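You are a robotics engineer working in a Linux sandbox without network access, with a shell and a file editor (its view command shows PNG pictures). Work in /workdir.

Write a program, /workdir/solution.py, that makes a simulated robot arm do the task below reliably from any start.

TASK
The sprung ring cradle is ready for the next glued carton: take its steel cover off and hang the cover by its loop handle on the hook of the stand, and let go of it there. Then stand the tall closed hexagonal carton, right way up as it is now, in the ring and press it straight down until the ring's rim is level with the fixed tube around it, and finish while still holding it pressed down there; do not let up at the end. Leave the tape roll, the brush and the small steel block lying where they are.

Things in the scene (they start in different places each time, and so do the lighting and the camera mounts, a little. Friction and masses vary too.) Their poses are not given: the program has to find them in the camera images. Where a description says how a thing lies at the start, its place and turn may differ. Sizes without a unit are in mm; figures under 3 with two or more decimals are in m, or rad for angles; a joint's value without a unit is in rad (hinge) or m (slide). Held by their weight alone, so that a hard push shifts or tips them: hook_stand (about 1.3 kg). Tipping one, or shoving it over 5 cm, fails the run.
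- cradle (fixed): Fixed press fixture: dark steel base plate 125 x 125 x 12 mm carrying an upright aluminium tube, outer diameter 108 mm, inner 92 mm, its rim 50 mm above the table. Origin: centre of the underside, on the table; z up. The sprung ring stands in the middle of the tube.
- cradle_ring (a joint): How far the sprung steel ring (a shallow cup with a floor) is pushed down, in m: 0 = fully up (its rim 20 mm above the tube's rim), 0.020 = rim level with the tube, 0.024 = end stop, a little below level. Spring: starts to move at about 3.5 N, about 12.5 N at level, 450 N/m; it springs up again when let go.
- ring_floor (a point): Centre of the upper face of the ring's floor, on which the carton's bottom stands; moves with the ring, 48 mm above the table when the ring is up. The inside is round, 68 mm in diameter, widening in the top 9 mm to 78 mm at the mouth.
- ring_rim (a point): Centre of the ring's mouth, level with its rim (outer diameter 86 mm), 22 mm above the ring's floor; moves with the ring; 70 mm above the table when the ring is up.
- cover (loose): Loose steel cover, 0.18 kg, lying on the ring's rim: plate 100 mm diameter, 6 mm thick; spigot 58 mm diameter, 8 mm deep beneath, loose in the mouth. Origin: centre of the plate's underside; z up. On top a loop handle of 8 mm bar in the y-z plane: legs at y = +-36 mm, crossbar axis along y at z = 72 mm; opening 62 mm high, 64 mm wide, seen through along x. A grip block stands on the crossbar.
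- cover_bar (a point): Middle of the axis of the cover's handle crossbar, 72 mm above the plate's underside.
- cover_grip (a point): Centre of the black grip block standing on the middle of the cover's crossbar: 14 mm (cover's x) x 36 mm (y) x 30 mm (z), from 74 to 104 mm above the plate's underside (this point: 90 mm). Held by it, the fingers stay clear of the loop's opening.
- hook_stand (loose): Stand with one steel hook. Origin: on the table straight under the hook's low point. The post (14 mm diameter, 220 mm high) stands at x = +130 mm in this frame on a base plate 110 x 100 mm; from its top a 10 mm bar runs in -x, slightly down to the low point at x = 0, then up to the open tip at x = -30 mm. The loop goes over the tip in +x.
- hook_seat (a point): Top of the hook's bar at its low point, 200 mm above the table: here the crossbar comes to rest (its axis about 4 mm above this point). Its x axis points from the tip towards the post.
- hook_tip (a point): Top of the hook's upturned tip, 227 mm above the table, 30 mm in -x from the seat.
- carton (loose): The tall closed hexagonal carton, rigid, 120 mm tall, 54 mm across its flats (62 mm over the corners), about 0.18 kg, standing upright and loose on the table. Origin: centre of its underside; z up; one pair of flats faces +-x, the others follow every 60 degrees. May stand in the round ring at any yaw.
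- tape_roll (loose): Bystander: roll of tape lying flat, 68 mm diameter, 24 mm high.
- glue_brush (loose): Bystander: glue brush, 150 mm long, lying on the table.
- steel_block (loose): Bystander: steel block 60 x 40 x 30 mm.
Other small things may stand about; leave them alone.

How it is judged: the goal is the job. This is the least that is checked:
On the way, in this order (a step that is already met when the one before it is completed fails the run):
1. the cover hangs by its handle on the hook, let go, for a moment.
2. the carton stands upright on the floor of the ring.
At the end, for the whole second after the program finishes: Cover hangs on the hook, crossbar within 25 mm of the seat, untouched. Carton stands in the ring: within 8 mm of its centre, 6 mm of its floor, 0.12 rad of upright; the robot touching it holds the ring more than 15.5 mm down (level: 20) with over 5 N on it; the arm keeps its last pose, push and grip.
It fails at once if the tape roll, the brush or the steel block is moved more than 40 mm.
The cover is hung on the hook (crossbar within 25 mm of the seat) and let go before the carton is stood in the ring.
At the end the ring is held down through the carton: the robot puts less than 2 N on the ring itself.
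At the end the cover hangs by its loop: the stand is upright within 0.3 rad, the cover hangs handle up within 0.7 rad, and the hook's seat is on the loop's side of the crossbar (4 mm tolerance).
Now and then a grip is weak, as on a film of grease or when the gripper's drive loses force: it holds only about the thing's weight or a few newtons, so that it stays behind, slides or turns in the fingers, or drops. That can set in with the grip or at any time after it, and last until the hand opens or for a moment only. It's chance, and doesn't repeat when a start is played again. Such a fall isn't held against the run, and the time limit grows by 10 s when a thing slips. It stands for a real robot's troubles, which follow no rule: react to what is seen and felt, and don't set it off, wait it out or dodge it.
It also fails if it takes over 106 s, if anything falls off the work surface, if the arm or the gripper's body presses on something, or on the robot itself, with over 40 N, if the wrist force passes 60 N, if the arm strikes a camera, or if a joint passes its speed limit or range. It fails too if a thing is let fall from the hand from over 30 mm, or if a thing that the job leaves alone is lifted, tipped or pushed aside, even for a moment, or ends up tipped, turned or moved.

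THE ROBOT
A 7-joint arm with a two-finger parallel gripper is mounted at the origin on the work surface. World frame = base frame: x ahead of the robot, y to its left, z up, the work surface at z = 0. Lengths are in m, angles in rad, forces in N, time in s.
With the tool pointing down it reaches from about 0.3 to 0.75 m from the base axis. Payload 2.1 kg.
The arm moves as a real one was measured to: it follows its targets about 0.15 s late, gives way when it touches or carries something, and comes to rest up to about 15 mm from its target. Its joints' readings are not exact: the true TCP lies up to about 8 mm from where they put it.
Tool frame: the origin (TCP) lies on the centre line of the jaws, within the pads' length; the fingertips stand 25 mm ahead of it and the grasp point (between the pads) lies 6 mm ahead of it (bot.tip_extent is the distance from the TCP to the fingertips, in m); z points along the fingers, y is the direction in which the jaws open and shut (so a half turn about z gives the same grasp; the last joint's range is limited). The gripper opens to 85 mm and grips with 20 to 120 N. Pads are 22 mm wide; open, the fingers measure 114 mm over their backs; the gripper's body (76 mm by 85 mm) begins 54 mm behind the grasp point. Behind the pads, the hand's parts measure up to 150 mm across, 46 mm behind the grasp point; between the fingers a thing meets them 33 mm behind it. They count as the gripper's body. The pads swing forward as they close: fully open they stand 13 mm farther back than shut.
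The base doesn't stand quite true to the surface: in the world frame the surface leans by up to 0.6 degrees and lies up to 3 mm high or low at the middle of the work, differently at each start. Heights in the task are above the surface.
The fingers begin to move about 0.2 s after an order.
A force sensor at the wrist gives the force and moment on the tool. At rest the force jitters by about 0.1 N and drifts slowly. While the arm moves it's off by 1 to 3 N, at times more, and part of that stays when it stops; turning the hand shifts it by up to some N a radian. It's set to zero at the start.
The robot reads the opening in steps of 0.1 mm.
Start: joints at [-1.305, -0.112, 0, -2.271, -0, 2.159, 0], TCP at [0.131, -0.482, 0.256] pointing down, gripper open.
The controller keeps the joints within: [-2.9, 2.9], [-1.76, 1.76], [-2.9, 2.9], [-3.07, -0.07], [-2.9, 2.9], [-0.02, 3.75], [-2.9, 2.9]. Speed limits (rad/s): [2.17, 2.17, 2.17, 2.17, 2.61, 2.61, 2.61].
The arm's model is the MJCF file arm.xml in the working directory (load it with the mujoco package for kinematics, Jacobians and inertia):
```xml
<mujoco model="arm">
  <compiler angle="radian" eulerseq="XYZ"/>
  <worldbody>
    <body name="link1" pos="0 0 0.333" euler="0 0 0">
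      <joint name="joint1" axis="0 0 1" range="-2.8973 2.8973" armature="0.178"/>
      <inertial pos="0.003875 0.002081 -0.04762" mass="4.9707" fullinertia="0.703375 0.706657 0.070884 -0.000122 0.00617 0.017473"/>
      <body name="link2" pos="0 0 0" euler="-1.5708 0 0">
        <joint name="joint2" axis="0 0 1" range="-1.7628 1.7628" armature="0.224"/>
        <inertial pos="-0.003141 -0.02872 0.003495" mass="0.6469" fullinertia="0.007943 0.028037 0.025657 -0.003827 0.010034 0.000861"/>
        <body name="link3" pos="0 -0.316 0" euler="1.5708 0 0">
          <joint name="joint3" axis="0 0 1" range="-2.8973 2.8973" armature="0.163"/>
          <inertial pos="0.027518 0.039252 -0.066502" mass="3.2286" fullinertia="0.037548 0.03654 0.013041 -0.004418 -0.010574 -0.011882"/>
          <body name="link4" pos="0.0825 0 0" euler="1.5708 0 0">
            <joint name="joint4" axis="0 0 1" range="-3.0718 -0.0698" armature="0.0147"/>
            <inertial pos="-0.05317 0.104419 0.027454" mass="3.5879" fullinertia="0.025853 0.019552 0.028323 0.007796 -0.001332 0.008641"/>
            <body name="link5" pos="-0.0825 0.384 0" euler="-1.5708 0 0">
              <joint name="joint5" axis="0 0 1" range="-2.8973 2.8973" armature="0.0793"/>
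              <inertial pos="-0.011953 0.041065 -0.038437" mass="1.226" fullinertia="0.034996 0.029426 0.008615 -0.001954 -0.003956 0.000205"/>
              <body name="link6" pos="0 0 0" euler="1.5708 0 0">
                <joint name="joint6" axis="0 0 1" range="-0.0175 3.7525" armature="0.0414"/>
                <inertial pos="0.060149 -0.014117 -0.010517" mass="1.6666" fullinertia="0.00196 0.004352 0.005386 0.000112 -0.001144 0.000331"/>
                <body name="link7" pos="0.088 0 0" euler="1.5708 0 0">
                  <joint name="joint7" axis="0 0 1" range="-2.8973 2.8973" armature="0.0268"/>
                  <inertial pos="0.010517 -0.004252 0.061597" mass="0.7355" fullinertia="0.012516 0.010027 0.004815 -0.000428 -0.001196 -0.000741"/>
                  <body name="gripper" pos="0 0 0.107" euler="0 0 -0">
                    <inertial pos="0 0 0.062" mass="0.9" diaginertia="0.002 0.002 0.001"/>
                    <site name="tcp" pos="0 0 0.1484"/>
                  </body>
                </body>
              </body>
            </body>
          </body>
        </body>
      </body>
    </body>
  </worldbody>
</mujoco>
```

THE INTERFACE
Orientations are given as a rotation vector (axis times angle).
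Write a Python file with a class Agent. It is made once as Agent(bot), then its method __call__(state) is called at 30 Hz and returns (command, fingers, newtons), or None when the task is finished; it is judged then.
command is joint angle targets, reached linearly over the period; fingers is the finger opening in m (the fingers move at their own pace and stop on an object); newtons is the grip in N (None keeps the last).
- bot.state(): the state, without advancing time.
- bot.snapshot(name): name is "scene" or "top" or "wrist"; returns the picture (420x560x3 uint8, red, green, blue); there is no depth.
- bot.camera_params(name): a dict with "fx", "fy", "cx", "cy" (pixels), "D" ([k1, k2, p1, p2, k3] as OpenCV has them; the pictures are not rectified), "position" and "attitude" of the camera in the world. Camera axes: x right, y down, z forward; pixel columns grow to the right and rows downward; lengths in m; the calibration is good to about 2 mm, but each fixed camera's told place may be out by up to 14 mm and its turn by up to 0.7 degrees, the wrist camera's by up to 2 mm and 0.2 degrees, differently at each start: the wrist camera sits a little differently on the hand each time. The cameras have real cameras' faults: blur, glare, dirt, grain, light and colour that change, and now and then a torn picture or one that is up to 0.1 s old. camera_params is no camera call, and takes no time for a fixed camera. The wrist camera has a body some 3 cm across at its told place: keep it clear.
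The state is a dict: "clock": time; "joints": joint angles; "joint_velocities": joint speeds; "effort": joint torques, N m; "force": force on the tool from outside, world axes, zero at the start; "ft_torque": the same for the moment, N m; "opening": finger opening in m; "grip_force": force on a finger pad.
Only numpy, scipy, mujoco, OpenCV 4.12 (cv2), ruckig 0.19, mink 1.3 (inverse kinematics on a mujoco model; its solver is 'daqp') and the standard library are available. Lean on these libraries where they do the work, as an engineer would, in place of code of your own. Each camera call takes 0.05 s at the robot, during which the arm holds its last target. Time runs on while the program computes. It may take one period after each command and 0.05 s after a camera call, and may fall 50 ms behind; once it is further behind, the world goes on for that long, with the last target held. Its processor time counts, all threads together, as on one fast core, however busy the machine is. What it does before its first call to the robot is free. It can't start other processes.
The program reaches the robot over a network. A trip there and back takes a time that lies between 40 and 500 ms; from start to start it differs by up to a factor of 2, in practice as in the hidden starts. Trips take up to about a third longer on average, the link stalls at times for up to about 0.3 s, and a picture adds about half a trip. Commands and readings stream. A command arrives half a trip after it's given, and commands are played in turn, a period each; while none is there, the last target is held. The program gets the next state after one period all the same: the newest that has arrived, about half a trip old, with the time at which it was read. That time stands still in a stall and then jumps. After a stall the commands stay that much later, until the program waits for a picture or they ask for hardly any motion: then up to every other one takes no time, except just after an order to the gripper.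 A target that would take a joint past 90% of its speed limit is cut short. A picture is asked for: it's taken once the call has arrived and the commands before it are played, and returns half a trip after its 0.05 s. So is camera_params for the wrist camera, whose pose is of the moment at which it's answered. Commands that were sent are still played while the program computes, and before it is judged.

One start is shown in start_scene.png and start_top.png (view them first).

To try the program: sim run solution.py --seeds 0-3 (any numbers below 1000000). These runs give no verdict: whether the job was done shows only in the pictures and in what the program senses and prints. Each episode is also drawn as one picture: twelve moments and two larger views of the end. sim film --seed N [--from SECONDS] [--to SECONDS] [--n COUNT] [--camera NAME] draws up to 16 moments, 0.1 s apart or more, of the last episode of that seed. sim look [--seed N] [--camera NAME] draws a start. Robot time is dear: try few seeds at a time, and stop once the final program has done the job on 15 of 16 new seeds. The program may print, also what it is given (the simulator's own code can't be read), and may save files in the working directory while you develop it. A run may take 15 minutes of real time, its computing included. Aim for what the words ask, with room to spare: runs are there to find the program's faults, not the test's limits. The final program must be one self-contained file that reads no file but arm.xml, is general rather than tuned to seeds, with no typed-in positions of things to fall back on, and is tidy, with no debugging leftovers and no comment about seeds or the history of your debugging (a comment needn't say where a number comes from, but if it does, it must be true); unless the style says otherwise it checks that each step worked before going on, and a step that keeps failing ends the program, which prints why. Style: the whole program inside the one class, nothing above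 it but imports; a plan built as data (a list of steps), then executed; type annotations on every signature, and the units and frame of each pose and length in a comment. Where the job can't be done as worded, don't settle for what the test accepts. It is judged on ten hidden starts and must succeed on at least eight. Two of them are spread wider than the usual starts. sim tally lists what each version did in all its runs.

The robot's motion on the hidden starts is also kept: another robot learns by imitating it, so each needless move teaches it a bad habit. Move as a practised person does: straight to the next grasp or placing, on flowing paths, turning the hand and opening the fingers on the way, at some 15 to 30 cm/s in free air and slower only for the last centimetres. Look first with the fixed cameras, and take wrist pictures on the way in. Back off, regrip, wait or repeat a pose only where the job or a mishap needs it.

```bash
cd /workdir; ls -la; sim --help; nproc; python --version
```

View /workdir/start_scene.png

View /workdir/start_top.png

```text
total 660
drwxr-xr-x  3 agent agent   4096 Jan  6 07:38 .
drwxr-xr-x 23 root  root    4096 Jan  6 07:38 ..
-rw-r--r--  1 agent agent   2534 Jan  1  1970 arm.xml
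drwxr-xr-x  2 agent agent   4096 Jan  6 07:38 pics
-rw-r--r--  1 agent agent 339095 Jan  1  1970 start_scene.png
-rw-r--r--  1 agent agent 319369 Jan  1  1970 start_top.png
usage: sim [-h] {run,look,film,tally} ...

positional arguments:
  {run,look,film,tally}

options:
  -h, --help            show this help message and exit
4
Python 3.13.15
```

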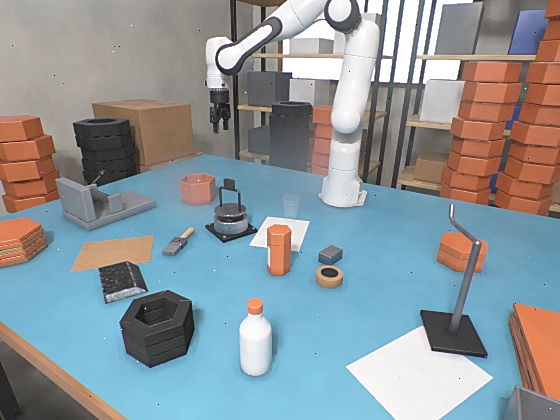

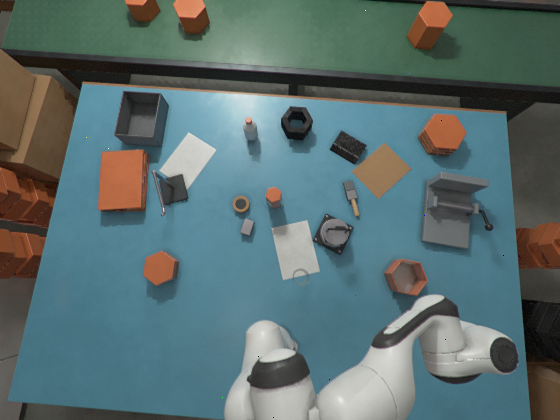

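```bash
cd /workdir; for c in run look film tally; do sim $c --help; done; ls pics; time sim look --seed 1; ls pics; python -c "import scipy,mujoco,cv2,numpy;print(scipy.__version__,mujoco.__version__,numpy.__version__)"; pip list 2>/dev/null
```

```text
usage: sim run [-h] [--seeds SEEDS] [--film] program

positional arguments:
  program

options:
  -h, --help     show this help message and exit
  --seeds SEEDS
  --film
usage: sim look [-h] [--seed SEED] [--camera CAMERA]

options:
  -h, --help       show this help message and exit
  --seed SEED
  --camera CAMERA
usage: sim film [-h] [--seed SEED] [--from START] [--to STOP] [--n N]
                [--camera CAMERA]

options:
  -h, --help       show this help message and exit
  --seed SEED
  --from START
  --to STOP
  --n N
  --camera CAMERA
usage: sim tally [-h] [program]

positional arguments:
  program

options:
  -h, --help  show this help message and exit
picture: /workdir/pics/look_1.png
look_1.png
1.16.1 3.10.0 2.3.5

real	0m4.409s
user	0m0.029s
sys	0m0.009s
```

View /workdir/pics/look_1.png

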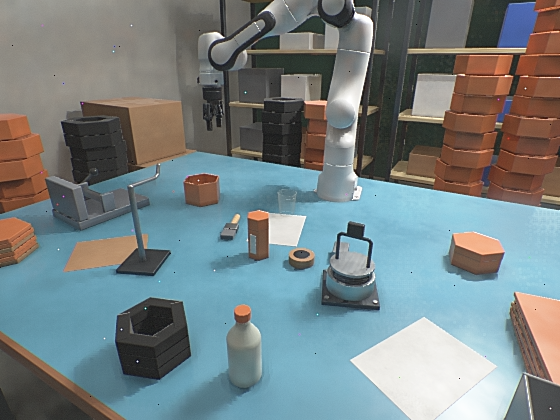

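```bash
cd /workdir; mkdir -p data dev; cat > dev/probe.py <<'E'
import numpy as np, pickle, os, time
class Agent:
    def __init__(self, bot):
        self.bot=bot
    def __call__(self, s):
        b=self.bot; d={'state':s,'tip':b.tip_extent}
        for n in ('scene','top','wrist'):
            t=b.state()['clock']
            d[n]=[b.snapshot(n) for _ in range(2)]
            d[n+'_p']=b.camera_params(n)
            print(n,t,b.state()['clock'],d[n+'_p'])
        i=len([f for f in os.listdir('data') if f.startswith('probe')])
        pickle.dump(d,open('data/probe_%d_%d.pkl'%(i,os.getpid()),'wb'))
        print(s, [a for a in dir(b) if not a.startswith('_')])
        return None
E
time sim run dev/probe.py --seeds 0-1; ls data pics
```

```text
seed 0: ran (4.19 s)
  peaks (forces smoothed over 0.04 s; joint_speed as a share of its limit): {'wrist_N': 0.07, 'joint_speed': 0.0}
  printed:
    scene 0.0 0.7417 {'fx': 342.39625, 'fy': 341.89750000000004, 'cx': 277.02375, 'cy': 207.42624999999998, 'D': array([-0.05383,  0.0624 ,  0.00013,  0.00065, -0.02057]), 'position': array([1.20826231, 0.41760175, 0.53549798]), 'attitude': array([-1.1109838 , -1.984844  ,  1.24257323])}
    top 0.7417 1.5833 {'fx': 320.4075, 'fy': 320.45125, 'cx': 281.24125000000004, 'cy': 205.66750000000002, 'D': array([-0.03299,  0.0374 ,  0.00034, -0.00014, -0.01302]), 'position': array([ 0.26555326, -0.01247123,  1.26787834]), 'attitude': array([-2.06746775,  2.13195269, -0.23228788])}
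    wrist 1.5833 2.7583 {'fx': 202.48566721581548, 'fy': 202.60329489291598, 'cx': 281.72108731466227, 'cy': 212.66902800658977, 'D': array([0., 0., 0., 0., 0.]), 'position': array([ 0.11563618, -0.40675128,  0.37187783]), 'attitude': array([2.82047463, 0.3765243 , 0.05656706])}
    {'clock': 0.0, 'joints': array([-1.30500865e+00, -1.12411569e-01,  1.67359348e-05, -2.27329416e+00,
           -2.92492248e-08,  2.15912541e+00,  1.64711060e-05]), 'joint_velocities': array([-1.72420208e-03, -2.10911453e-05, -1.17375149e-03,  9.34363818e-05,
            7.14992075e-04,  2.59048885e-03,  7.23512539e-04]), 'effort': array([ -0.04282655, -26.1483281 ,  -0.14656917,  22.9149993 ,
             0.5807246 ,   2.58817986,   0.04445699]), 'force': array([0., 0., 0.]), 'ft_torque': array([-0.0016267 , -0.00105221, -0.00244682]), 'grip_force': 0.0, 'opening': 0.08538699999999999} ['PlanningError', 'camera_params', 'snapshot', 'state', 'tip_extent']
seed 1: ran (3.53 s)
  peaks (forces smoothed over 0.04 s; joint_speed as a share of its limit): {'wrist_N': 0.05, 'joint_speed': 0.0}
  printed:
    scene 0.0 0.525 {'fx': 342.39625, 'fy': 341.89750000000004, 'cx': 277.02375, 'cy': 207.42624999999998, 'D': array([-0.05383,  0.0624 ,  0.00013,  0.00065, -0.02057]), 'position': array([1.21840075, 0.40176184, 0.47838619]), 'attitude': array([-1.12490549, -1.93326791,  1.25940739])}
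    top 0.525 1.275 {'fx': 320.4075, 'fy': 320.45125, 'cx': 281.24125000000004, 'cy': 205.66750000000002, 'D': array([-0.03299,  0.0374 ,  0.00034, -0.00014, -0.01302]), 'position': array([0.2485439 , 0.00888029, 1.28201011]), 'attitude': array([-2.05539704,  2.13913824, -0.22716138])}
    wrist 1.275 2.1417 {'fx': 202.48566721581548, 'fy': 202.60329489291598, 'cx': 281.72108731466227, 'cy': 212.66902800658977, 'D': array([0., 0., 0., 0., 0.]), 'position': array([ 0.11563322, -0.40675113,  0.37187918]), 'attitude': array([2.82047404, 0.37652431, 0.05656722])}
    {'clock': 0.0, 'joints': array([-1.30499806e+00, -1.12403463e-01,  1.88306695e-06, -2.27330708e+00,
            3.01296328e-06,  2.15915460e+00, -4.57409543e-06]), 'joint_velocities': array([-0.00152689,  0.00020447,  0.00227342,  0.00200157,  0.00125209,
            0.00152385,  0.00064372]), 'effort': array([  0.21013903, -26.23414735,   0.13192247,  22.89106349,
             0.58841891,   2.58273451,   0.0434913 ]), 'force': array([0., 0., 0.]), 'ft_torque': array([ 0.00241454, -0.00552436,  0.00163444]), 'grip_force': 0.0, 'opening': 0.08538699999999999} ['PlanningError', 'camera_params', 'snapshot', 'state', 'tip_extent']
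2 run
data:
probe_0_990.pkl
probe_1_992.pkl

pics:
look_1.png

real	0m10.912s
user	0m0.038s
sys	0m0.007s
```

```bash
cd /workdir; sed -i 's/^            print.*//; s/^        print(s.*//' dev/probe.py; sed -i 's/for _ in range(2)/for _ in range(2 if n!="wrist" else 1)/' dev/probe.py; sim run dev/probe.py --seeds 2-7 | grep seed; ls data; cat > dev/mont.py <<'E'
import pickle,glob,cv2,numpy as np
fs=sorted(glob.glob('data/probe_*'),key=lambda f:int(f.split('_')[1]))
D=[pickle.load(open(f,'rb')) for f in fs]
for n in ('scene','top'):
    im=np.vstack([np.hstack([d[n][0] for d in D[i:i+3]]+[D[0]['wrist'][0]]*(3-len(D[i:i+3]))) for i in range(0,len(D),3)])
    cv2.imwrite('pics/m_%s.png'%n,im[...,::-1])
E
python dev/mont.py
```

View /workdir/pics/m_scene.png

View /workdir/pics/m_top.png

```text
seed 2: ran (3.4 s)
seed 3: ran (3.19 s)
seed 4: ran (3.56 s)
seed 5: ran (3.35 s)
seed 6: ran (3.39 s)
seed 7: ran (3.45 s)
probe_0_990.pkl
probe_1_992.pkl
probe_2_1706.pkl
probe_3_1707.pkl
probe_4_1705.pkl
probe_5_1703.pkl
probe_6_2708.pkl
probe_7_2711.pkl
```

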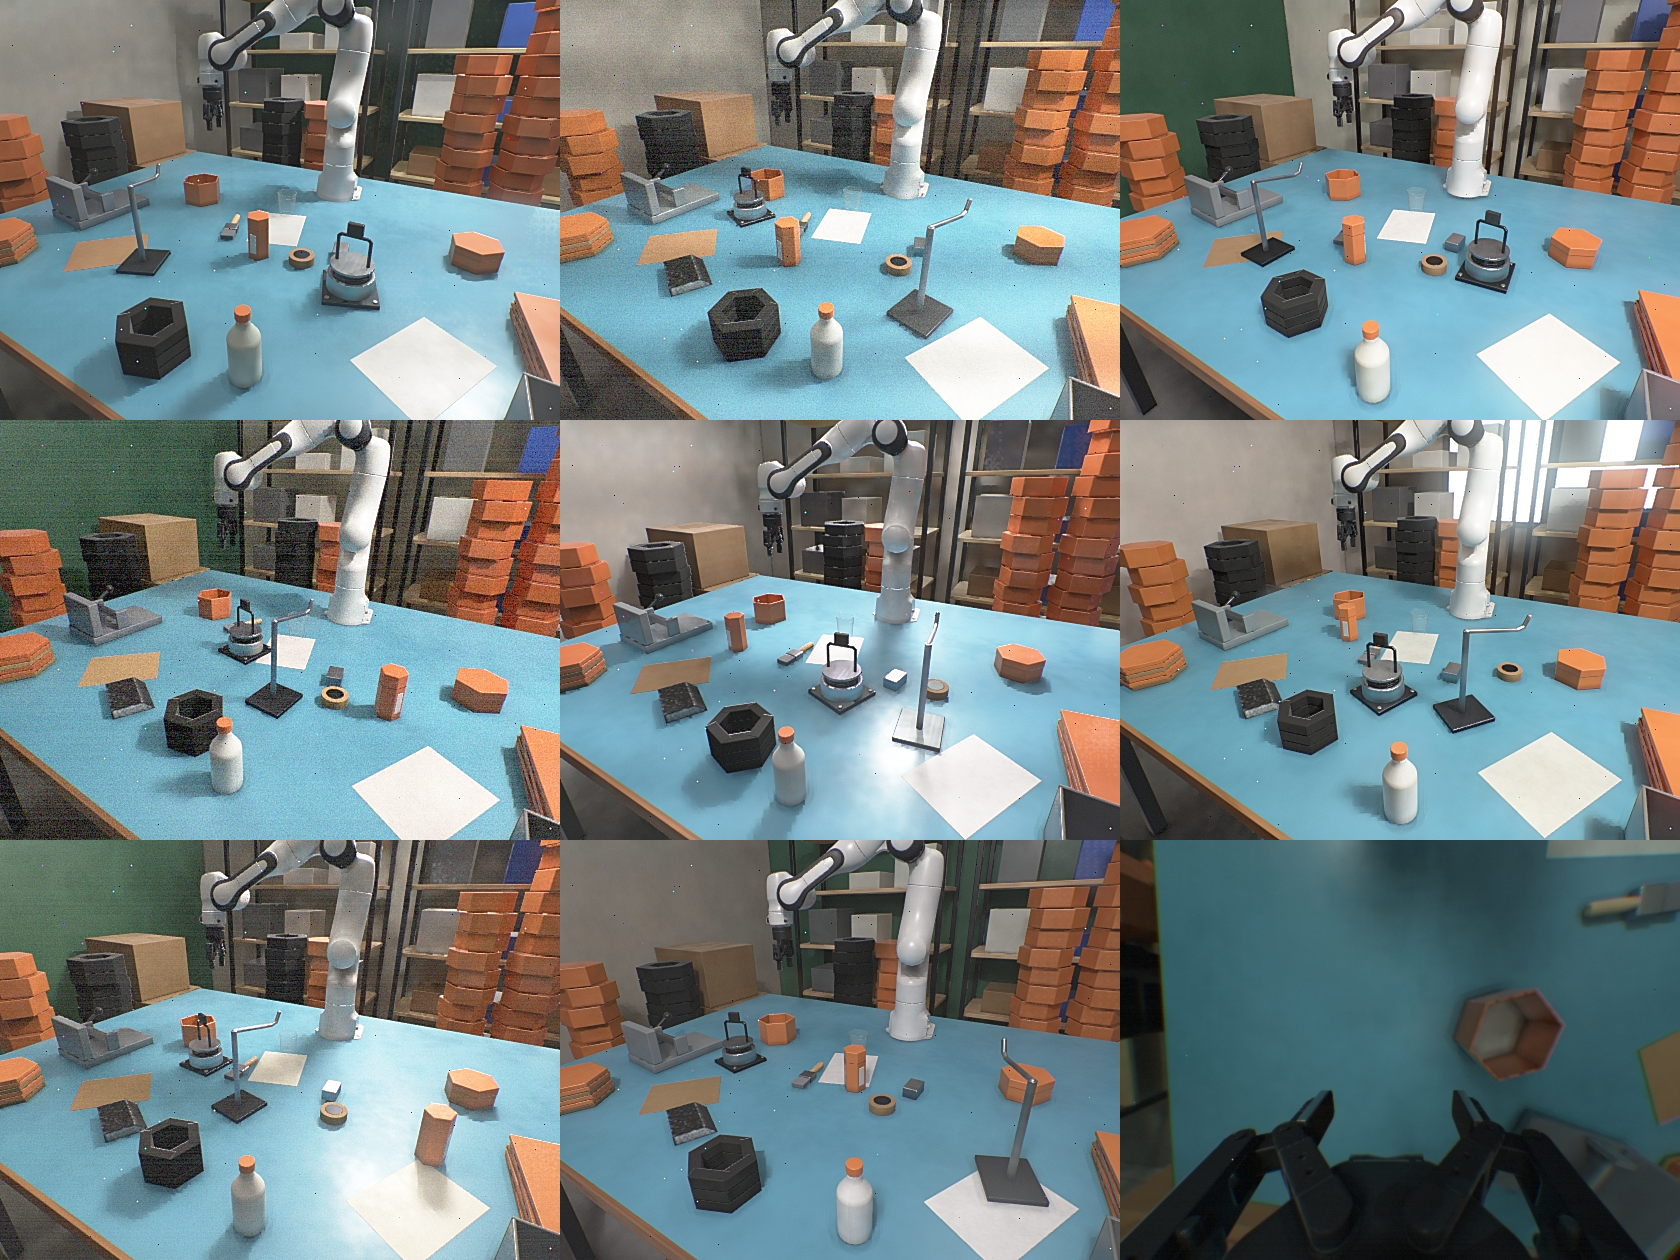

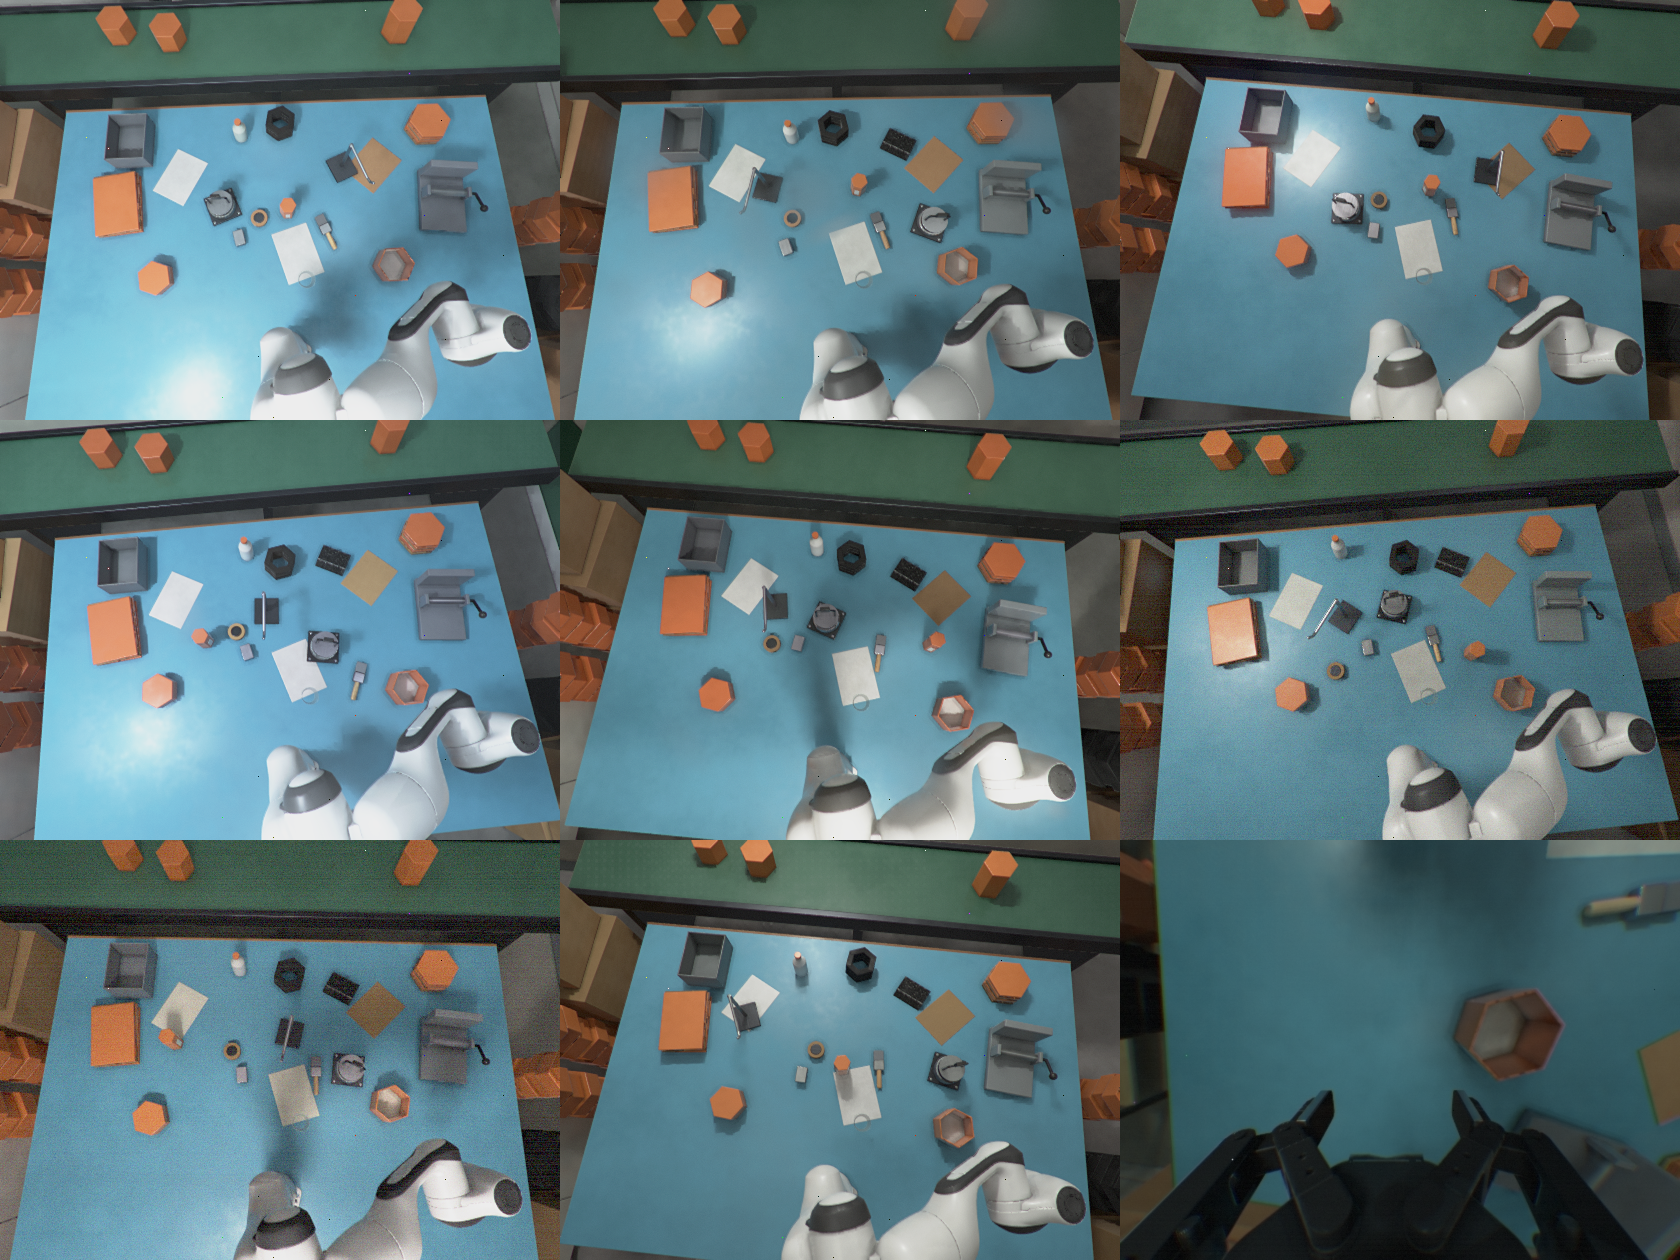

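```bash
cd /workdir; cat > dev/z.py <<'E'
import pickle,glob,cv2,numpy as np,mujoco
from scipy.spatial.transform import Rotation as R
fs=sorted(glob.glob('data/probe_*'),key=lambda f:int(f.split('_')[1]))
D=[pickle.load(open(f,'rb')) for f in fs]
m=mujoco.MjModel.from_xml_path('arm.xml');d=mujoco.MjData(m)
for x in D:
    d.qpos[:]=x['state']['joints'];mujoco.mj_kinematics(m,d)
    Rt=d.site_xmat[0].reshape(3,3);p=d.site_xpos[0]
    print(Rt.T@(x['wrist_p']['position']-p), R.from_matrix(Rt.T@R.from_rotvec(x['wrist_p']['attitude']).as_matrix()).as_rotvec(),x['tip'])
print(Rt,p,Rt.T@R.from_rotvec(x['wrist_p']['attitude']).as_matrix())
z=lambda im,x,y,w,h,s:cv2.resize(im[y:y+h,x:x+w],None,fx=s,fy=s,interpolation=cv2.INTER_CUBIC)
a=np.hstack([z(D[0]['scene'][0],230,160,180,160,4),z(D[7]['scene'][0],340,170,180,160,4)])
a=np.vstack([a,np.hstack([z(D[5]['scene'][0],200,160,240,160,3),z(D[5]['top'][0],160,130,240,160,3)]),])
cv2.imwrite('pics/z.png',a[...,::-1])
E
python dev/z.py
```

View /workdir/pics/z.png

```text
[-0.07641472 -0.0047235  -0.11616876] [-0.23543501  0.23534506 -1.55757284] 0.025
[-0.07641315 -0.00472321 -0.11615947] [-0.23543639  0.2353565  -1.55758654] 0.025
[-0.07641588 -0.00472144 -0.11616457] [-0.23543967  0.23533501 -1.5575929 ] 0.025
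[-0.07640628 -0.00471812 -0.11616726] [-0.23545209  0.23535249 -1.55755263] 0.025
[-0.07641941 -0.00472214 -0.11616278] [-0.23542924  0.23533284 -1.55755647] 0.025
[-0.07641571 -0.00470971 -0.11616599] [-0.23541461  0.23533588 -1.55755195] 0.025
[-0.07641643 -0.00472993 -0.11616202] [-0.23540673  0.23533761 -1.55757792] 0.025
[-0.07641159 -0.00472599 -0.11617563] [-0.23545811  0.23536798 -1.55758324] 0.025
[[ 2.62681797e-01 -9.64882410e-01 -4.56981243e-04]
 [-9.64880879e-01 -2.62682194e-01  1.71907295e-03]
 [-1.77874409e-03 -1.06367079e-05 -9.99998418e-01]] [ 0.13109464 -0.48151847  0.25556974] [[ 3.65589095e-04  9.55349640e-01  2.95477462e-01]
 [-9.99999933e-01  3.48496092e-04  1.10510812e-04]
 [ 2.60372376e-06 -2.95477483e-01  9.55349704e-01]]
```

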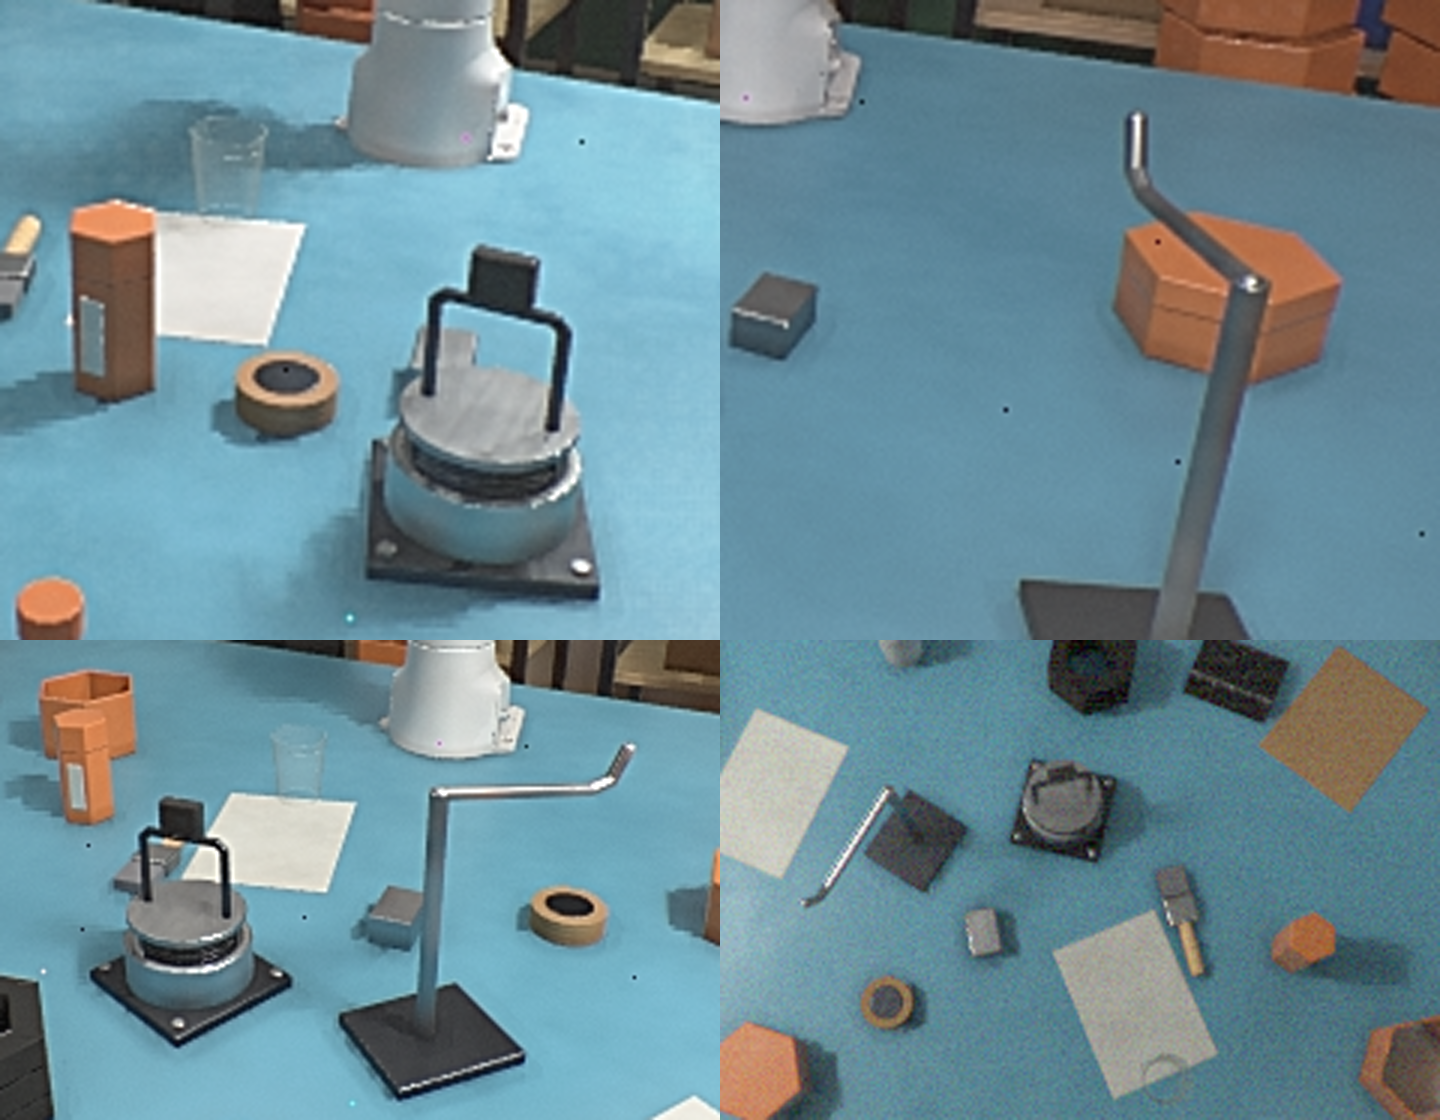

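```bash
cd /workdir; cat > dev/vis.py <<'E'
import cv2, mujoco, numpy as np
from types import SimpleNamespace as NS
from scipy import ndimage
from scipy.spatial.transform import Rotation
cv2.setNumThreads(1)
class Vis:
    SHAPES = {
        "cradle": [("box", (0, 0, 0), (0, 0, 12), (125, 125)), ("rod", (0, 0, 12), (0, 0, 50), 108), ("rod", (0, 0, 50), (0, 0, 70), 86)],
        "lid": [("box", (0, 0, 0), (0, 0, 12), (125, 125)), ("rod", (0, 0, 12), (0, 0, 50), 108), ("rod", (0, 0, 70), (0, 0, 76), 100)],
        "cover": [("rod", (0, 0, 0), (0, 0, 6), 100), ("rod", (0, 36, 6), (0, 36, 70), 8), ("rod", (0, -36, 6), (0, -36, 70), 8),
                  ("rod", (0, -34, 72), (0, 34, 72), 8), ("box", (0, 0, 74), (0, 0, 104), (14, 36))],
        "stand": [("box", (120, 0, 0), (120, 0, 10), (110, 100)), ("rod", (130, 0, 10), (130, 0, 220), 14),
                  ("rod", (130, 0, 215), (0, 0, 195), 10), ("rod", (0, 0, 195), (-30, 0, 222), 10)],
        "carton": [("hex", (0, 0, 0), (0, 0, 120), 54)],
    }
    def __init__(self):
        self.shapes={k:self.build(v) for k,v in self.SHAPES.items()}
    @staticmethod
    def pose(p, yaw=0.):
        T=np.eye(4);c,s=np.cos(yaw),np.sin(yaw);T[:2,:2]=[[c,-s],[s,c]];T[:3,3]=p;return T
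    def build(self,parts):
        spec=mujoco.MjSpec(); pts=[];tan=[];rad=[]
        def line(a,b,r=0.):
            n=max(2,round(np.linalg.norm(b-a)/0.005)); u=(np.arange(n)[:,None]+.5)/n
            pts.append(a+u*(b-a));tan.append(np.tile((b-a)/np.linalg.norm(b-a),(n,1)));rad.append(np.full(n,r))
        for i,(kind,a,b,size) in enumerate(parts):
            a,b,size=np.array(a)/1e3,np.array(b)/1e3,np.array(size)/1e3
            if kind=='rod':
                spec.worldbody.add_geom(type=mujoco.mjtGeom.mjGEOM_CYLINDER,fromto=np.r_[a,b],size=[size/2,0,0])
                line(a,b,size/2);line(a,b,-size/2)
                if size>0.02:
                    t=np.linspace(0,2*np.pi,round(np.pi*size/.005),endpoint=False)
                    for c in (a,b):
                        pts.append(c+size/2*np.c_[np.cos(t),np.sin(t),0*t]);tan.append(np.c_[-np.sin(t),np.cos(t),0*t]);rad.append(0*t)
                continue
            if kind=='box': ring=np.array([[1,1,0],[-1,1,0],[-1,-1,0],[1,-1,0]])*np.r_[size/2,0]
            else:
                t=np.pi/6+np.arange(6)*np.pi/3; ring=size/np.sqrt(3)*np.c_[np.cos(t),np.sin(t),0*t]
            spec.add_mesh(name=str(i),uservert=np.r_[a+ring,b+ring].ravel())
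            spec.worldbody.add_geom(type=mujoco.mjtGeom.mjGEOM_MESH,meshname=str(i))
            for p,q in zip(ring,np.roll(ring,1,0)):
                line(a+p,a+q);line(b+p,b+q);line(a+p,b+p)
        m=spec.compile();d=mujoco.MjData(m);mujoco.mj_forward(m,d)
        return NS(model=m,data=d,points=np.vstack(pts),tangents=np.vstack(tan),radii=np.concatenate(rad))
    def unhidden(self,name,pose,eye,points):
        s=self.shapes[name];rays=(points-eye)@pose[:3,:3];L=np.linalg.norm(rays,axis=1)
        n=len(L);hit=np.zeros(n);ids=np.zeros(n,np.int32)
        mujoco.mj_multiRay(s.model,s.data,(eye-pose[:3,3])@pose[:3,:3],(rays/L[:,None]).ravel(),None,1,-1,ids,hit,None,n,10.)
        return (hit<0)|(hit>L-0.002)
    def outline(self,name,pose,view,others=()):
        s=self.shapes[name];P=s.points@pose[:3,:3].T+pose[:3,3];T=s.tangents@pose[:3,:3].T
        side=np.cross(T,P-view.eye);side/=np.linalg.norm(side,axis=1,keepdims=True)
        P=P+side*s.radii[:,None]*1.01
        ok=self.unhidden(name,pose,view.eye,P)
        for o,op in others: ok&=self.unhidden(o,op,view.eye,P)
        P,T=P[ok],T[ok]
        d=self.project(view,P+T*1e-3)-self.project(view,P)
        w=np.linalg.norm(d,axis=1)+1e-9
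        return P,np.c_[-d[:,1],d[:,0]]/w[:,None],w
    @staticmethod
    def project(view,P):
        h=(P-view.eye)@view.KR.T
        return h[...,:2]/np.maximum(h[...,2:],1e-3)
    def view(self,img,p):
        K=np.array([[p['fx'],0,p['cx']],[0,p['fy'],p['cy']],[0,0,1]])
        img=cv2.undistort(img.astype(np.float32),K,np.array(p['D']))
        img=cv2.GaussianBlur(np.log(img+40),(0,0),0.8)
        gx=cv2.Sobel(img,cv2.CV_32F,1,0,scale=1/8);gy=cv2.Sobel(img,cv2.CV_32F,0,1,scale=1/8)
        xx,yy,xy=(gx*gx).sum(2),(gy*gy).sum(2),(gx*gy).sum(2)
        noise=np.median(xx+yy)
        floor=4*noise+0.03**2
        flow=np.dstack([xx-yy,2*xy])/(xx+yy+floor)[...,None]
        R=Rotation.from_rotvec(p['attitude']).as_matrix()
        return NS(eye=np.array(p['position']),KR=K@R.T,img=img,gx=gx,gy=gy,flow=flow.astype(np.float32),floor=floor)
    def scores(self,name,pose,view,shifts,flow,count=90,others=()):
        P,N,w=self.outline(name,pose,view,others)
        cum=np.cumsum(w);k=np.searchsorted(cum,(np.arange(count)+.5)/count*cum[-1]);P,N=P[k],N[k]
        a=((P-view.eye)@view.KR.T).astype(np.float32);b=(shifts@view.KR.T).astype(np.float32)
        z=np.maximum(b[:,2,None]+a[:,2],1e-3)
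        f=cv2.remap(flow,(b[:,0,None]+a[:,0])/z,(b[:,1,None]+a[:,1])/z,cv2.INTER_LINEAR)
        return f.reshape(len(b),-1)@np.c_[N[:,0]**2-N[:,1]**2,2*N[:,0]*N[:,1]].ravel().astype(np.float32)/count
    def fit(self,name,pose,view,sigma,others=(),reach=(5,4,3,2,2,2)):
        total=np.zeros(6);sigma=np.array(sigma,float)
        for r in reach:
            P,N,w=self.outline(name,pose,view,others);uv=self.project(view,P)
            s=np.arange(-r-1,r+1.01,.5)
            q=(uv[:,None]+s[:,None]*N[:,None]).astype(np.float32)
            g=cv2.remap(view.gx,q,None,cv2.INTER_CUBIC)*N[:,0,None,None]+cv2.remap(view.gy,q,None,cv2.INTER_CUBIC)*N[:,1,None,None]
            g=np.linalg.norm(g,axis=2)
            peak=(g[:,1:-1]>=g[:,:-2])&(g[:,1:-1]>g[:,2:])
            merit=peak*g[:,1:-1]**2/(g[:,1:-1]**2+view.floor*2)*np.exp(-.5*(s[1:-1]/r)**2)
            k=merit.argmax(1);i=np.arange(len(k));a,b,c=g[i,k],g[i,k+1],g[i,k+2]
            off=s[k+1]+.25*(c-a)/np.maximum(2*b-a-c,1e-6)*peak[i,k]
            wt=merit[i,k]*np.minimum(w*5,3)/3
            h=(P-view.eye)@view.KR.T
            G=(N@view.KR[:2]-(N*uv).sum(1)[:,None]*view.KR[2])/h[:,2:]
            J=np.c_[G,np.cross(P-pose[:3,3],G)]
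            step=np.zeros(6)
            for _ in range(4):
                W=wt/(1+((off-J@step)/(.35*r))**2)/4
                H=J.T@(W[:,None]*J)+np.diag(sigma**-2.)
                step=np.linalg.solve(H,J.T@(W*off)-total/sigma**2)
            total+=step;pose=pose.copy();pose[:3,3]+=step[:3];pose[:3,:3]=Rotation.from_rotvec(step[3:]).as_matrix()@pose[:3,:3]
        return pose,float(self.scores(name,pose,view,np.zeros((1,3)),view.flow,200,others)[0])
    def volume(self,name,view,yaws,xs,ys,centre):
        flow=cv2.GaussianBlur(view.flow,(0,0),1.0)
        S=np.zeros((len(yaws),len(xs),len(ys)),np.float32)
        for I in np.array_split(np.arange(len(xs)),2):
            for Jx in np.array_split(np.arange(len(ys)),5):
                g=np.stack(np.meshgrid(xs[I],ys[Jx],[0.],indexing='ij'),-1).reshape(-1,3);m=g.mean(0)
                for k,y in enumerate(yaws):
                    S[k][np.ix_(I,Jx)]=self.scores(name,self.pose(m,y)@self.pose([-centre,0,0]),view,g-m,flow,70).reshape(len(I),len(Jx))
        return S
    def draw(self,im,name,pose,view,s,col=(0,255,0),others=()):
        P,N,w=self.outline(name,pose,view,others)
        for u in self.project(view,P): cv2.circle(im,tuple(np.round((u+.5)*s-.5).astype(int).tolist()),1,col,-1)
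E
cat > dev/t1.py <<'E'
import sys;sys.path.insert(0,'dev')
from vis import *
import pickle,glob,time
fs=sorted(glob.glob('data/probe_*'),key=lambda f:int(f.split('_')[1]))
V=Vis();xs=np.arange(.2,.85,.007);ys=np.arange(-.65,.65,.007)
out={}
for i,f in enumerate(fs):
    d=pickle.load(open(f,'rb'));vs=[V.view(cv2.medianBlur(d[n][0],1),d[n+'_p']) for n in('top','scene')]
    for name,yaws,c in (('lid',np.arange(8)*np.pi/16,0),('stand',np.arange(48)*np.pi/24,.12),('carton',np.arange(4)*np.pi/12,0)):
        t=time.process_time()
        A,B=[V.volume(name,v,yaws,xs,ys,c) for v in vs]
        S=A+ndimage.maximum_filter(B,(3,11,11),mode='wrap')
        res=[]
        for _ in range(5):
            k,a,b=np.unravel_index(S.argmax(),S.shape);s0=S[k,a,b];S[:,max(a-5,0):a+6,max(b-5,0):b+6]=-1
            p=V.pose([xs[a],ys[b],0],yaws[k])@V.pose([-c,0,0])
            p1,s1=V.fit(name,p,vs[0],[.01,.01,.003,1e-4,1e-4,.2],reach=(2,2,2))
            g=np.stack(np.meshgrid(*[np.arange(-.045,.046,.003)]*2,[0.]),-1).reshape(-1,3)
            sc=V.scores(name,p1,vs[1],g,vs[1].flow);p2=p1.copy();p2[:3,3]+=g[sc.argmax()]
            p2,s2=V.fit(name,p2,vs[1],[.01,.01,.01,1e-4,1e-4,.2],reach=(3,2,2))
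            res.append((s1+s2,s0,s1,s2,p1,p2))
        print(i,name,'%.2fs'%(time.process_time()-t),' | '.join('%.2f %.2f+%.2f (%.2f %.2f)'%(r[1],r[2],r[3],*r[4][:2,3]) for r in res))
        r=max(res,key=lambda r:r[0]);out[i,name]=r[4:]
        print('     ',np.round(r[4][:3,3],3),np.round(r[5][:3,3]-r[4][:3,3],3),[round(np.degrees(np.arctan2(p[1,0],p[0,0]))) for p in r[4:]], 'bearing',round(np.degrees(np.arctan2(r[4][1,3],r[4][0,3]))))
pickle.dump(out,open('data/det.pkl','wb'))
E
OMP_NUM_THREADS=1 python dev/t1.py
```

```text
0 lid 0.31s 1.31 0.81+0.69 (0.55 0.26) | 0.88 0.47+0.47 (0.28 -0.38) | 0.82 0.47+0.45 (0.28 0.50) | 0.77 0.16+0.66 (0.55 0.22) | 0.77 0.19+0.69 (0.59 0.25)
      [ 0.549  0.257 -0.   ] [ 0.022 -0.018 -0.005] [21, 21] bearing 25
0 stand 1.53s 1.23 0.73+0.71 (0.59 -0.29) | 0.83 0.27+0.71 (0.63 -0.28) | 0.67 0.10+0.65 (0.60 -0.32) | 0.56 0.18+0.41 (0.75 -0.44) | 0.54 0.09+0.44 (0.63 -0.27)
      [ 0.588 -0.291  0.   ] [ 0.031 -0.005 -0.002] [23, 23] bearing -26
0 carton 0.21s 1.30 0.77+0.71 (0.52 -0.01) | 0.83 0.26+0.63 (0.57 -0.06) | 0.73 0.55+0.17 (0.48 0.11) | 0.66 0.02+0.76 (0.57 0.00) | 0.62 -0.00+0.60 (0.53 -0.06)
      [ 0.518 -0.008  0.   ] [ 0.033 -0.012 -0.002] [0, 1] bearing -1
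1 lid 0.31s 1.18 0.74+0.61 (0.47 -0.36) | 0.85 0.48+0.41 (0.24 0.48) | 0.71 0.26+0.50 (0.44 -0.37) | 0.69 0.41+0.25 (0.29 -0.45) | 0.65 0.19+0.50 (0.49 -0.39)
      [ 0.474 -0.358  0.   ] [-0.022 -0.011  0.002] [67, 68] bearing -37
1 stand 1.50s 1.07 0.70+0.66 (0.53 0.32) | 0.69 0.23+0.66 (0.48 0.33) | 0.60 0.39+0.25 (0.41 -0.46) | 0.54 0.31+0.25 (0.52 -0.49) | 0.52 0.30+0.28 (0.63 -0.51)
      [0.526 0.321 0.   ] [-0.03  -0.007  0.005] [-15, -14] bearing 31
1 carton 0.16s 1.16 0.78+0.72 (0.62 -0.08) | 0.76 0.25+0.70 (0.62 -0.13) | 0.68 0.16+0.72 (0.59 -0.08) | 0.63 0.08+0.70 (0.56 -0.13) | 0.53 0.43+0.32 (0.84 0.19)
      [ 0.624 -0.079 -0.   ] [-0.028 -0.011  0.001] [43, 41] bearing -7
2 lid 0.30s 1.21 0.72+0.73 (0.50 0.23) | 0.86 0.49+0.43 (0.31 0.41) | 0.86 0.43+0.45 (0.26 -0.41) | 0.80 0.51+0.31 (0.84 -0.07) | 0.69 0.16+0.72 (0.53 0.24)
      [0.496 0.23  0.   ] [ 0.003  0.011 -0.006] [4, 4] bearing 25
2 stand 1.47s 1.30 0.73+0.74 (0.59 -0.32) | 0.97 0.39+0.76 (0.63 -0.32) | 0.92 0.31+0.73 (0.55 -0.31) | 0.71 0.15+0.70 (0.60 -0.23) | 0.65 0.43+0.28 (0.52 0.13)
      [ 0.588 -0.32  -0.   ] [-0.002  0.021 -0.003] [-5, -7] bearing -29
2 carton 0.15s 1.25 0.73+0.80 (0.61 -0.10) | 0.88 0.17+0.79 (0.63 -0.04) | 0.80 0.14+0.79 (0.64 -0.11) | 0.72 0.04+0.80 (0.58 -0.05) | 0.70 0.56+0.06 (0.52 0.10)
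      [ 0.608 -0.096  0.   ] [ 0.009  0.017 -0.001] [1, 3] bearing -9
3 lid 0.30s 1.16 0.81+0.58 (0.44 -0.16) | 0.82 0.47+0.35 (0.33 0.46) | 0.79 0.50+0.25 (0.80 -0.04) | 0.70 0.42+0.28 (0.23 -0.46) | 0.59 0.11+0.58 (0.47 -0.16)
      [ 0.436 -0.164  0.   ] [ 0.    -0.017 -0.001] [80, 82] bearing -21
3 stand 1.45s 1.17 0.81+0.70 (0.49 0.06) | 0.78 0.34+0.70 (0.53 0.05) | 0.78 0.24+0.64 (0.49 -0.01) | 0.76 0.37+0.70 (0.44 0.06) | 0.61 0.14+0.67 (0.44 0.00)
      [ 0.489  0.056 -0.   ] [ 0.001 -0.007  0.   ] [-5, -4] bearing 6
3 carton 0.15s 1.07 0.71+0.67 (0.51 0.30) | 0.68 0.34+0.38 (0.41 -0.17) | 0.67 0.47+0.19 (0.60 0.02) | 0.62 0.31+0.29 (0.55 0.03) | 0.58 0.20+0.61 (0.47 0.33)
      [0.509 0.296 0.   ] [-0.004 -0.004  0.001] [2, 2] bearing 30
4 lid 0.30s 1.23 0.77+0.66 (0.56 0.08) | 0.95 0.51+0.40 (0.24 0.47) | 0.87 0.52+0.31 (0.24 -0.42) | 0.80 0.30+0.66 (0.53 0.07) | 0.78 0.48+0.33 (0.85 -0.01)
      [0.564 0.077 0.   ] [-0.007 -0.008  0.001] [70, 71] bearing 8
4 stand 1.61s 1.32 0.81+0.74 (0.49 0.28) | 1.02 0.44+0.74 (0.44 0.27) | 0.79 0.30+0.73 (0.53 0.29) | 0.68 0.42+0.41 (0.59 0.29) | 0.67 0.15+0.69 (0.73 0.27)
      [0.487 0.278 0.   ] [-0.009 -0.003  0.001] [8, 9] bearing 30
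4 carton 0.23s 1.26 0.78+0.75 (0.49 -0.35) | 0.78 0.45+0.29 (0.44 0.27) | 0.76 0.11+0.74 (0.45 -0.39) | 0.71 0.18+0.74 (0.52 -0.39) | 0.65 0.44+0.31 (0.27 -0.43)
      [ 0.495 -0.348 -0.   ] [-0.009 -0.029  0.001] [45, 45] bearing -35
5 lid 0.33s 1.16 0.71+0.66 (0.65 0.01) | 0.79 0.40+0.38 (0.32 0.43) | 0.73 0.43+0.34 (0.84 -0.06) | 0.66 0.32+0.35 (0.25 -0.40) | 0.66 0.18+0.47 (0.68 0.01)
      [0.646 0.013 0.   ] [-0.014  0.009 -0.006] [71, 72] bearing 1
5 stand 1.59s 1.24 0.67+0.78 (0.52 0.29) | 0.83 0.21+0.79 (0.49 0.33) | 0.75 0.14+0.78 (0.56 0.34) | 0.67 0.28+0.79 (0.56 0.27) | 0.62 -0.03+0.73 (0.47 0.26)
      [0.525 0.291 0.   ] [-0.013  0.01  -0.004] [-36, -38] bearing 29
5 carton 0.17s 1.01 0.71+0.62 (0.42 -0.28) | 0.61 0.19+0.62 (0.47 -0.26) | 0.60 0.55+0.27 (0.39 0.25) | 0.60 0.33+0.27 (0.47 0.12) | 0.52 0.14+0.49 (0.37 -0.30)
      [ 0.42  -0.278 -0.   ] [ 0.017  0.036 -0.001] [17, 13] bearing -34
6 lid 0.34s 1.09 0.72+0.62 (0.46 -0.28) | 0.82 0.41+0.40 (0.24 0.47) | 0.65 0.17+0.62 (0.46 -0.23) | 0.63 0.36+0.30 (0.85 -0.03) | 0.60 0.07+0.56 (0.50 -0.29)
      [ 0.461 -0.28   0.   ] [ 0.007 -0.002 -0.   ] [-5, -5] bearing -31
6 stand 1.53s 1.10 0.76+0.69 (0.49 -0.02) | 0.82 0.35+0.69 (0.53 -0.03) | 0.72 0.36+0.67 (0.50 0.02) | 0.70 0.32+0.68 (0.45 -0.01) | 0.59 0.34+0.65 (0.48 -0.07)
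      [ 0.488 -0.018 -0.   ] [ 0.003  0.001 -0.001] [-12, -13] bearing -2
6 carton 0.16s 1.04 0.55+0.57 (0.55 0.42) | 0.70 0.05+0.65 (0.59 0.39) | 0.68 0.32+0.50 (0.36 -0.40) | 0.64 0.09+0.50 (0.59 0.46) | 0.59 0.45+0.15 (0.52 0.18)
      [0.552 0.419 0.   ] [ 0.005 -0.001  0.   ] [27, 27] bearing 37
7 lid 0.32s 1.27 0.72+0.69 (0.49 -0.41) | 0.88 0.22+0.71 (0.44 -0.42) | 0.80 0.50+0.35 (0.27 -0.42) | 0.79 0.15+0.71 (0.50 -0.37) | 0.75 0.56+0.20 (0.27 0.41)
      [ 0.491 -0.407  0.   ] [-0.014  0.006 -0.001] [78, 78] bearing -40
7 stand 1.54s 1.16 0.73+0.79 (0.52 0.38) | 0.77 0.27+0.78 (0.48 0.36) | 0.66 0.57+0.00 (0.72 0.64) | 0.66 0.40+0.32 (0.62 -0.42) | 0.62 0.06+0.69 (0.50 0.43)
      [0.517 0.378 0.   ] [-0.002  0.007  0.008] [23, 22] bearing 36
7 carton 0.15s 1.23 0.67+0.79 (0.46 0.01) | 0.90 0.31+0.79 (0.41 0.00) | 0.79 0.61+0.23 (0.50 0.11) | 0.72 0.34+0.48 (0.36 -0.02) | 0.72 0.49+0.38 (0.82 0.21)
      [ 0.458  0.007 -0.   ] [-0.012  0.007  0.   ] [14, 12] bearing 1
```

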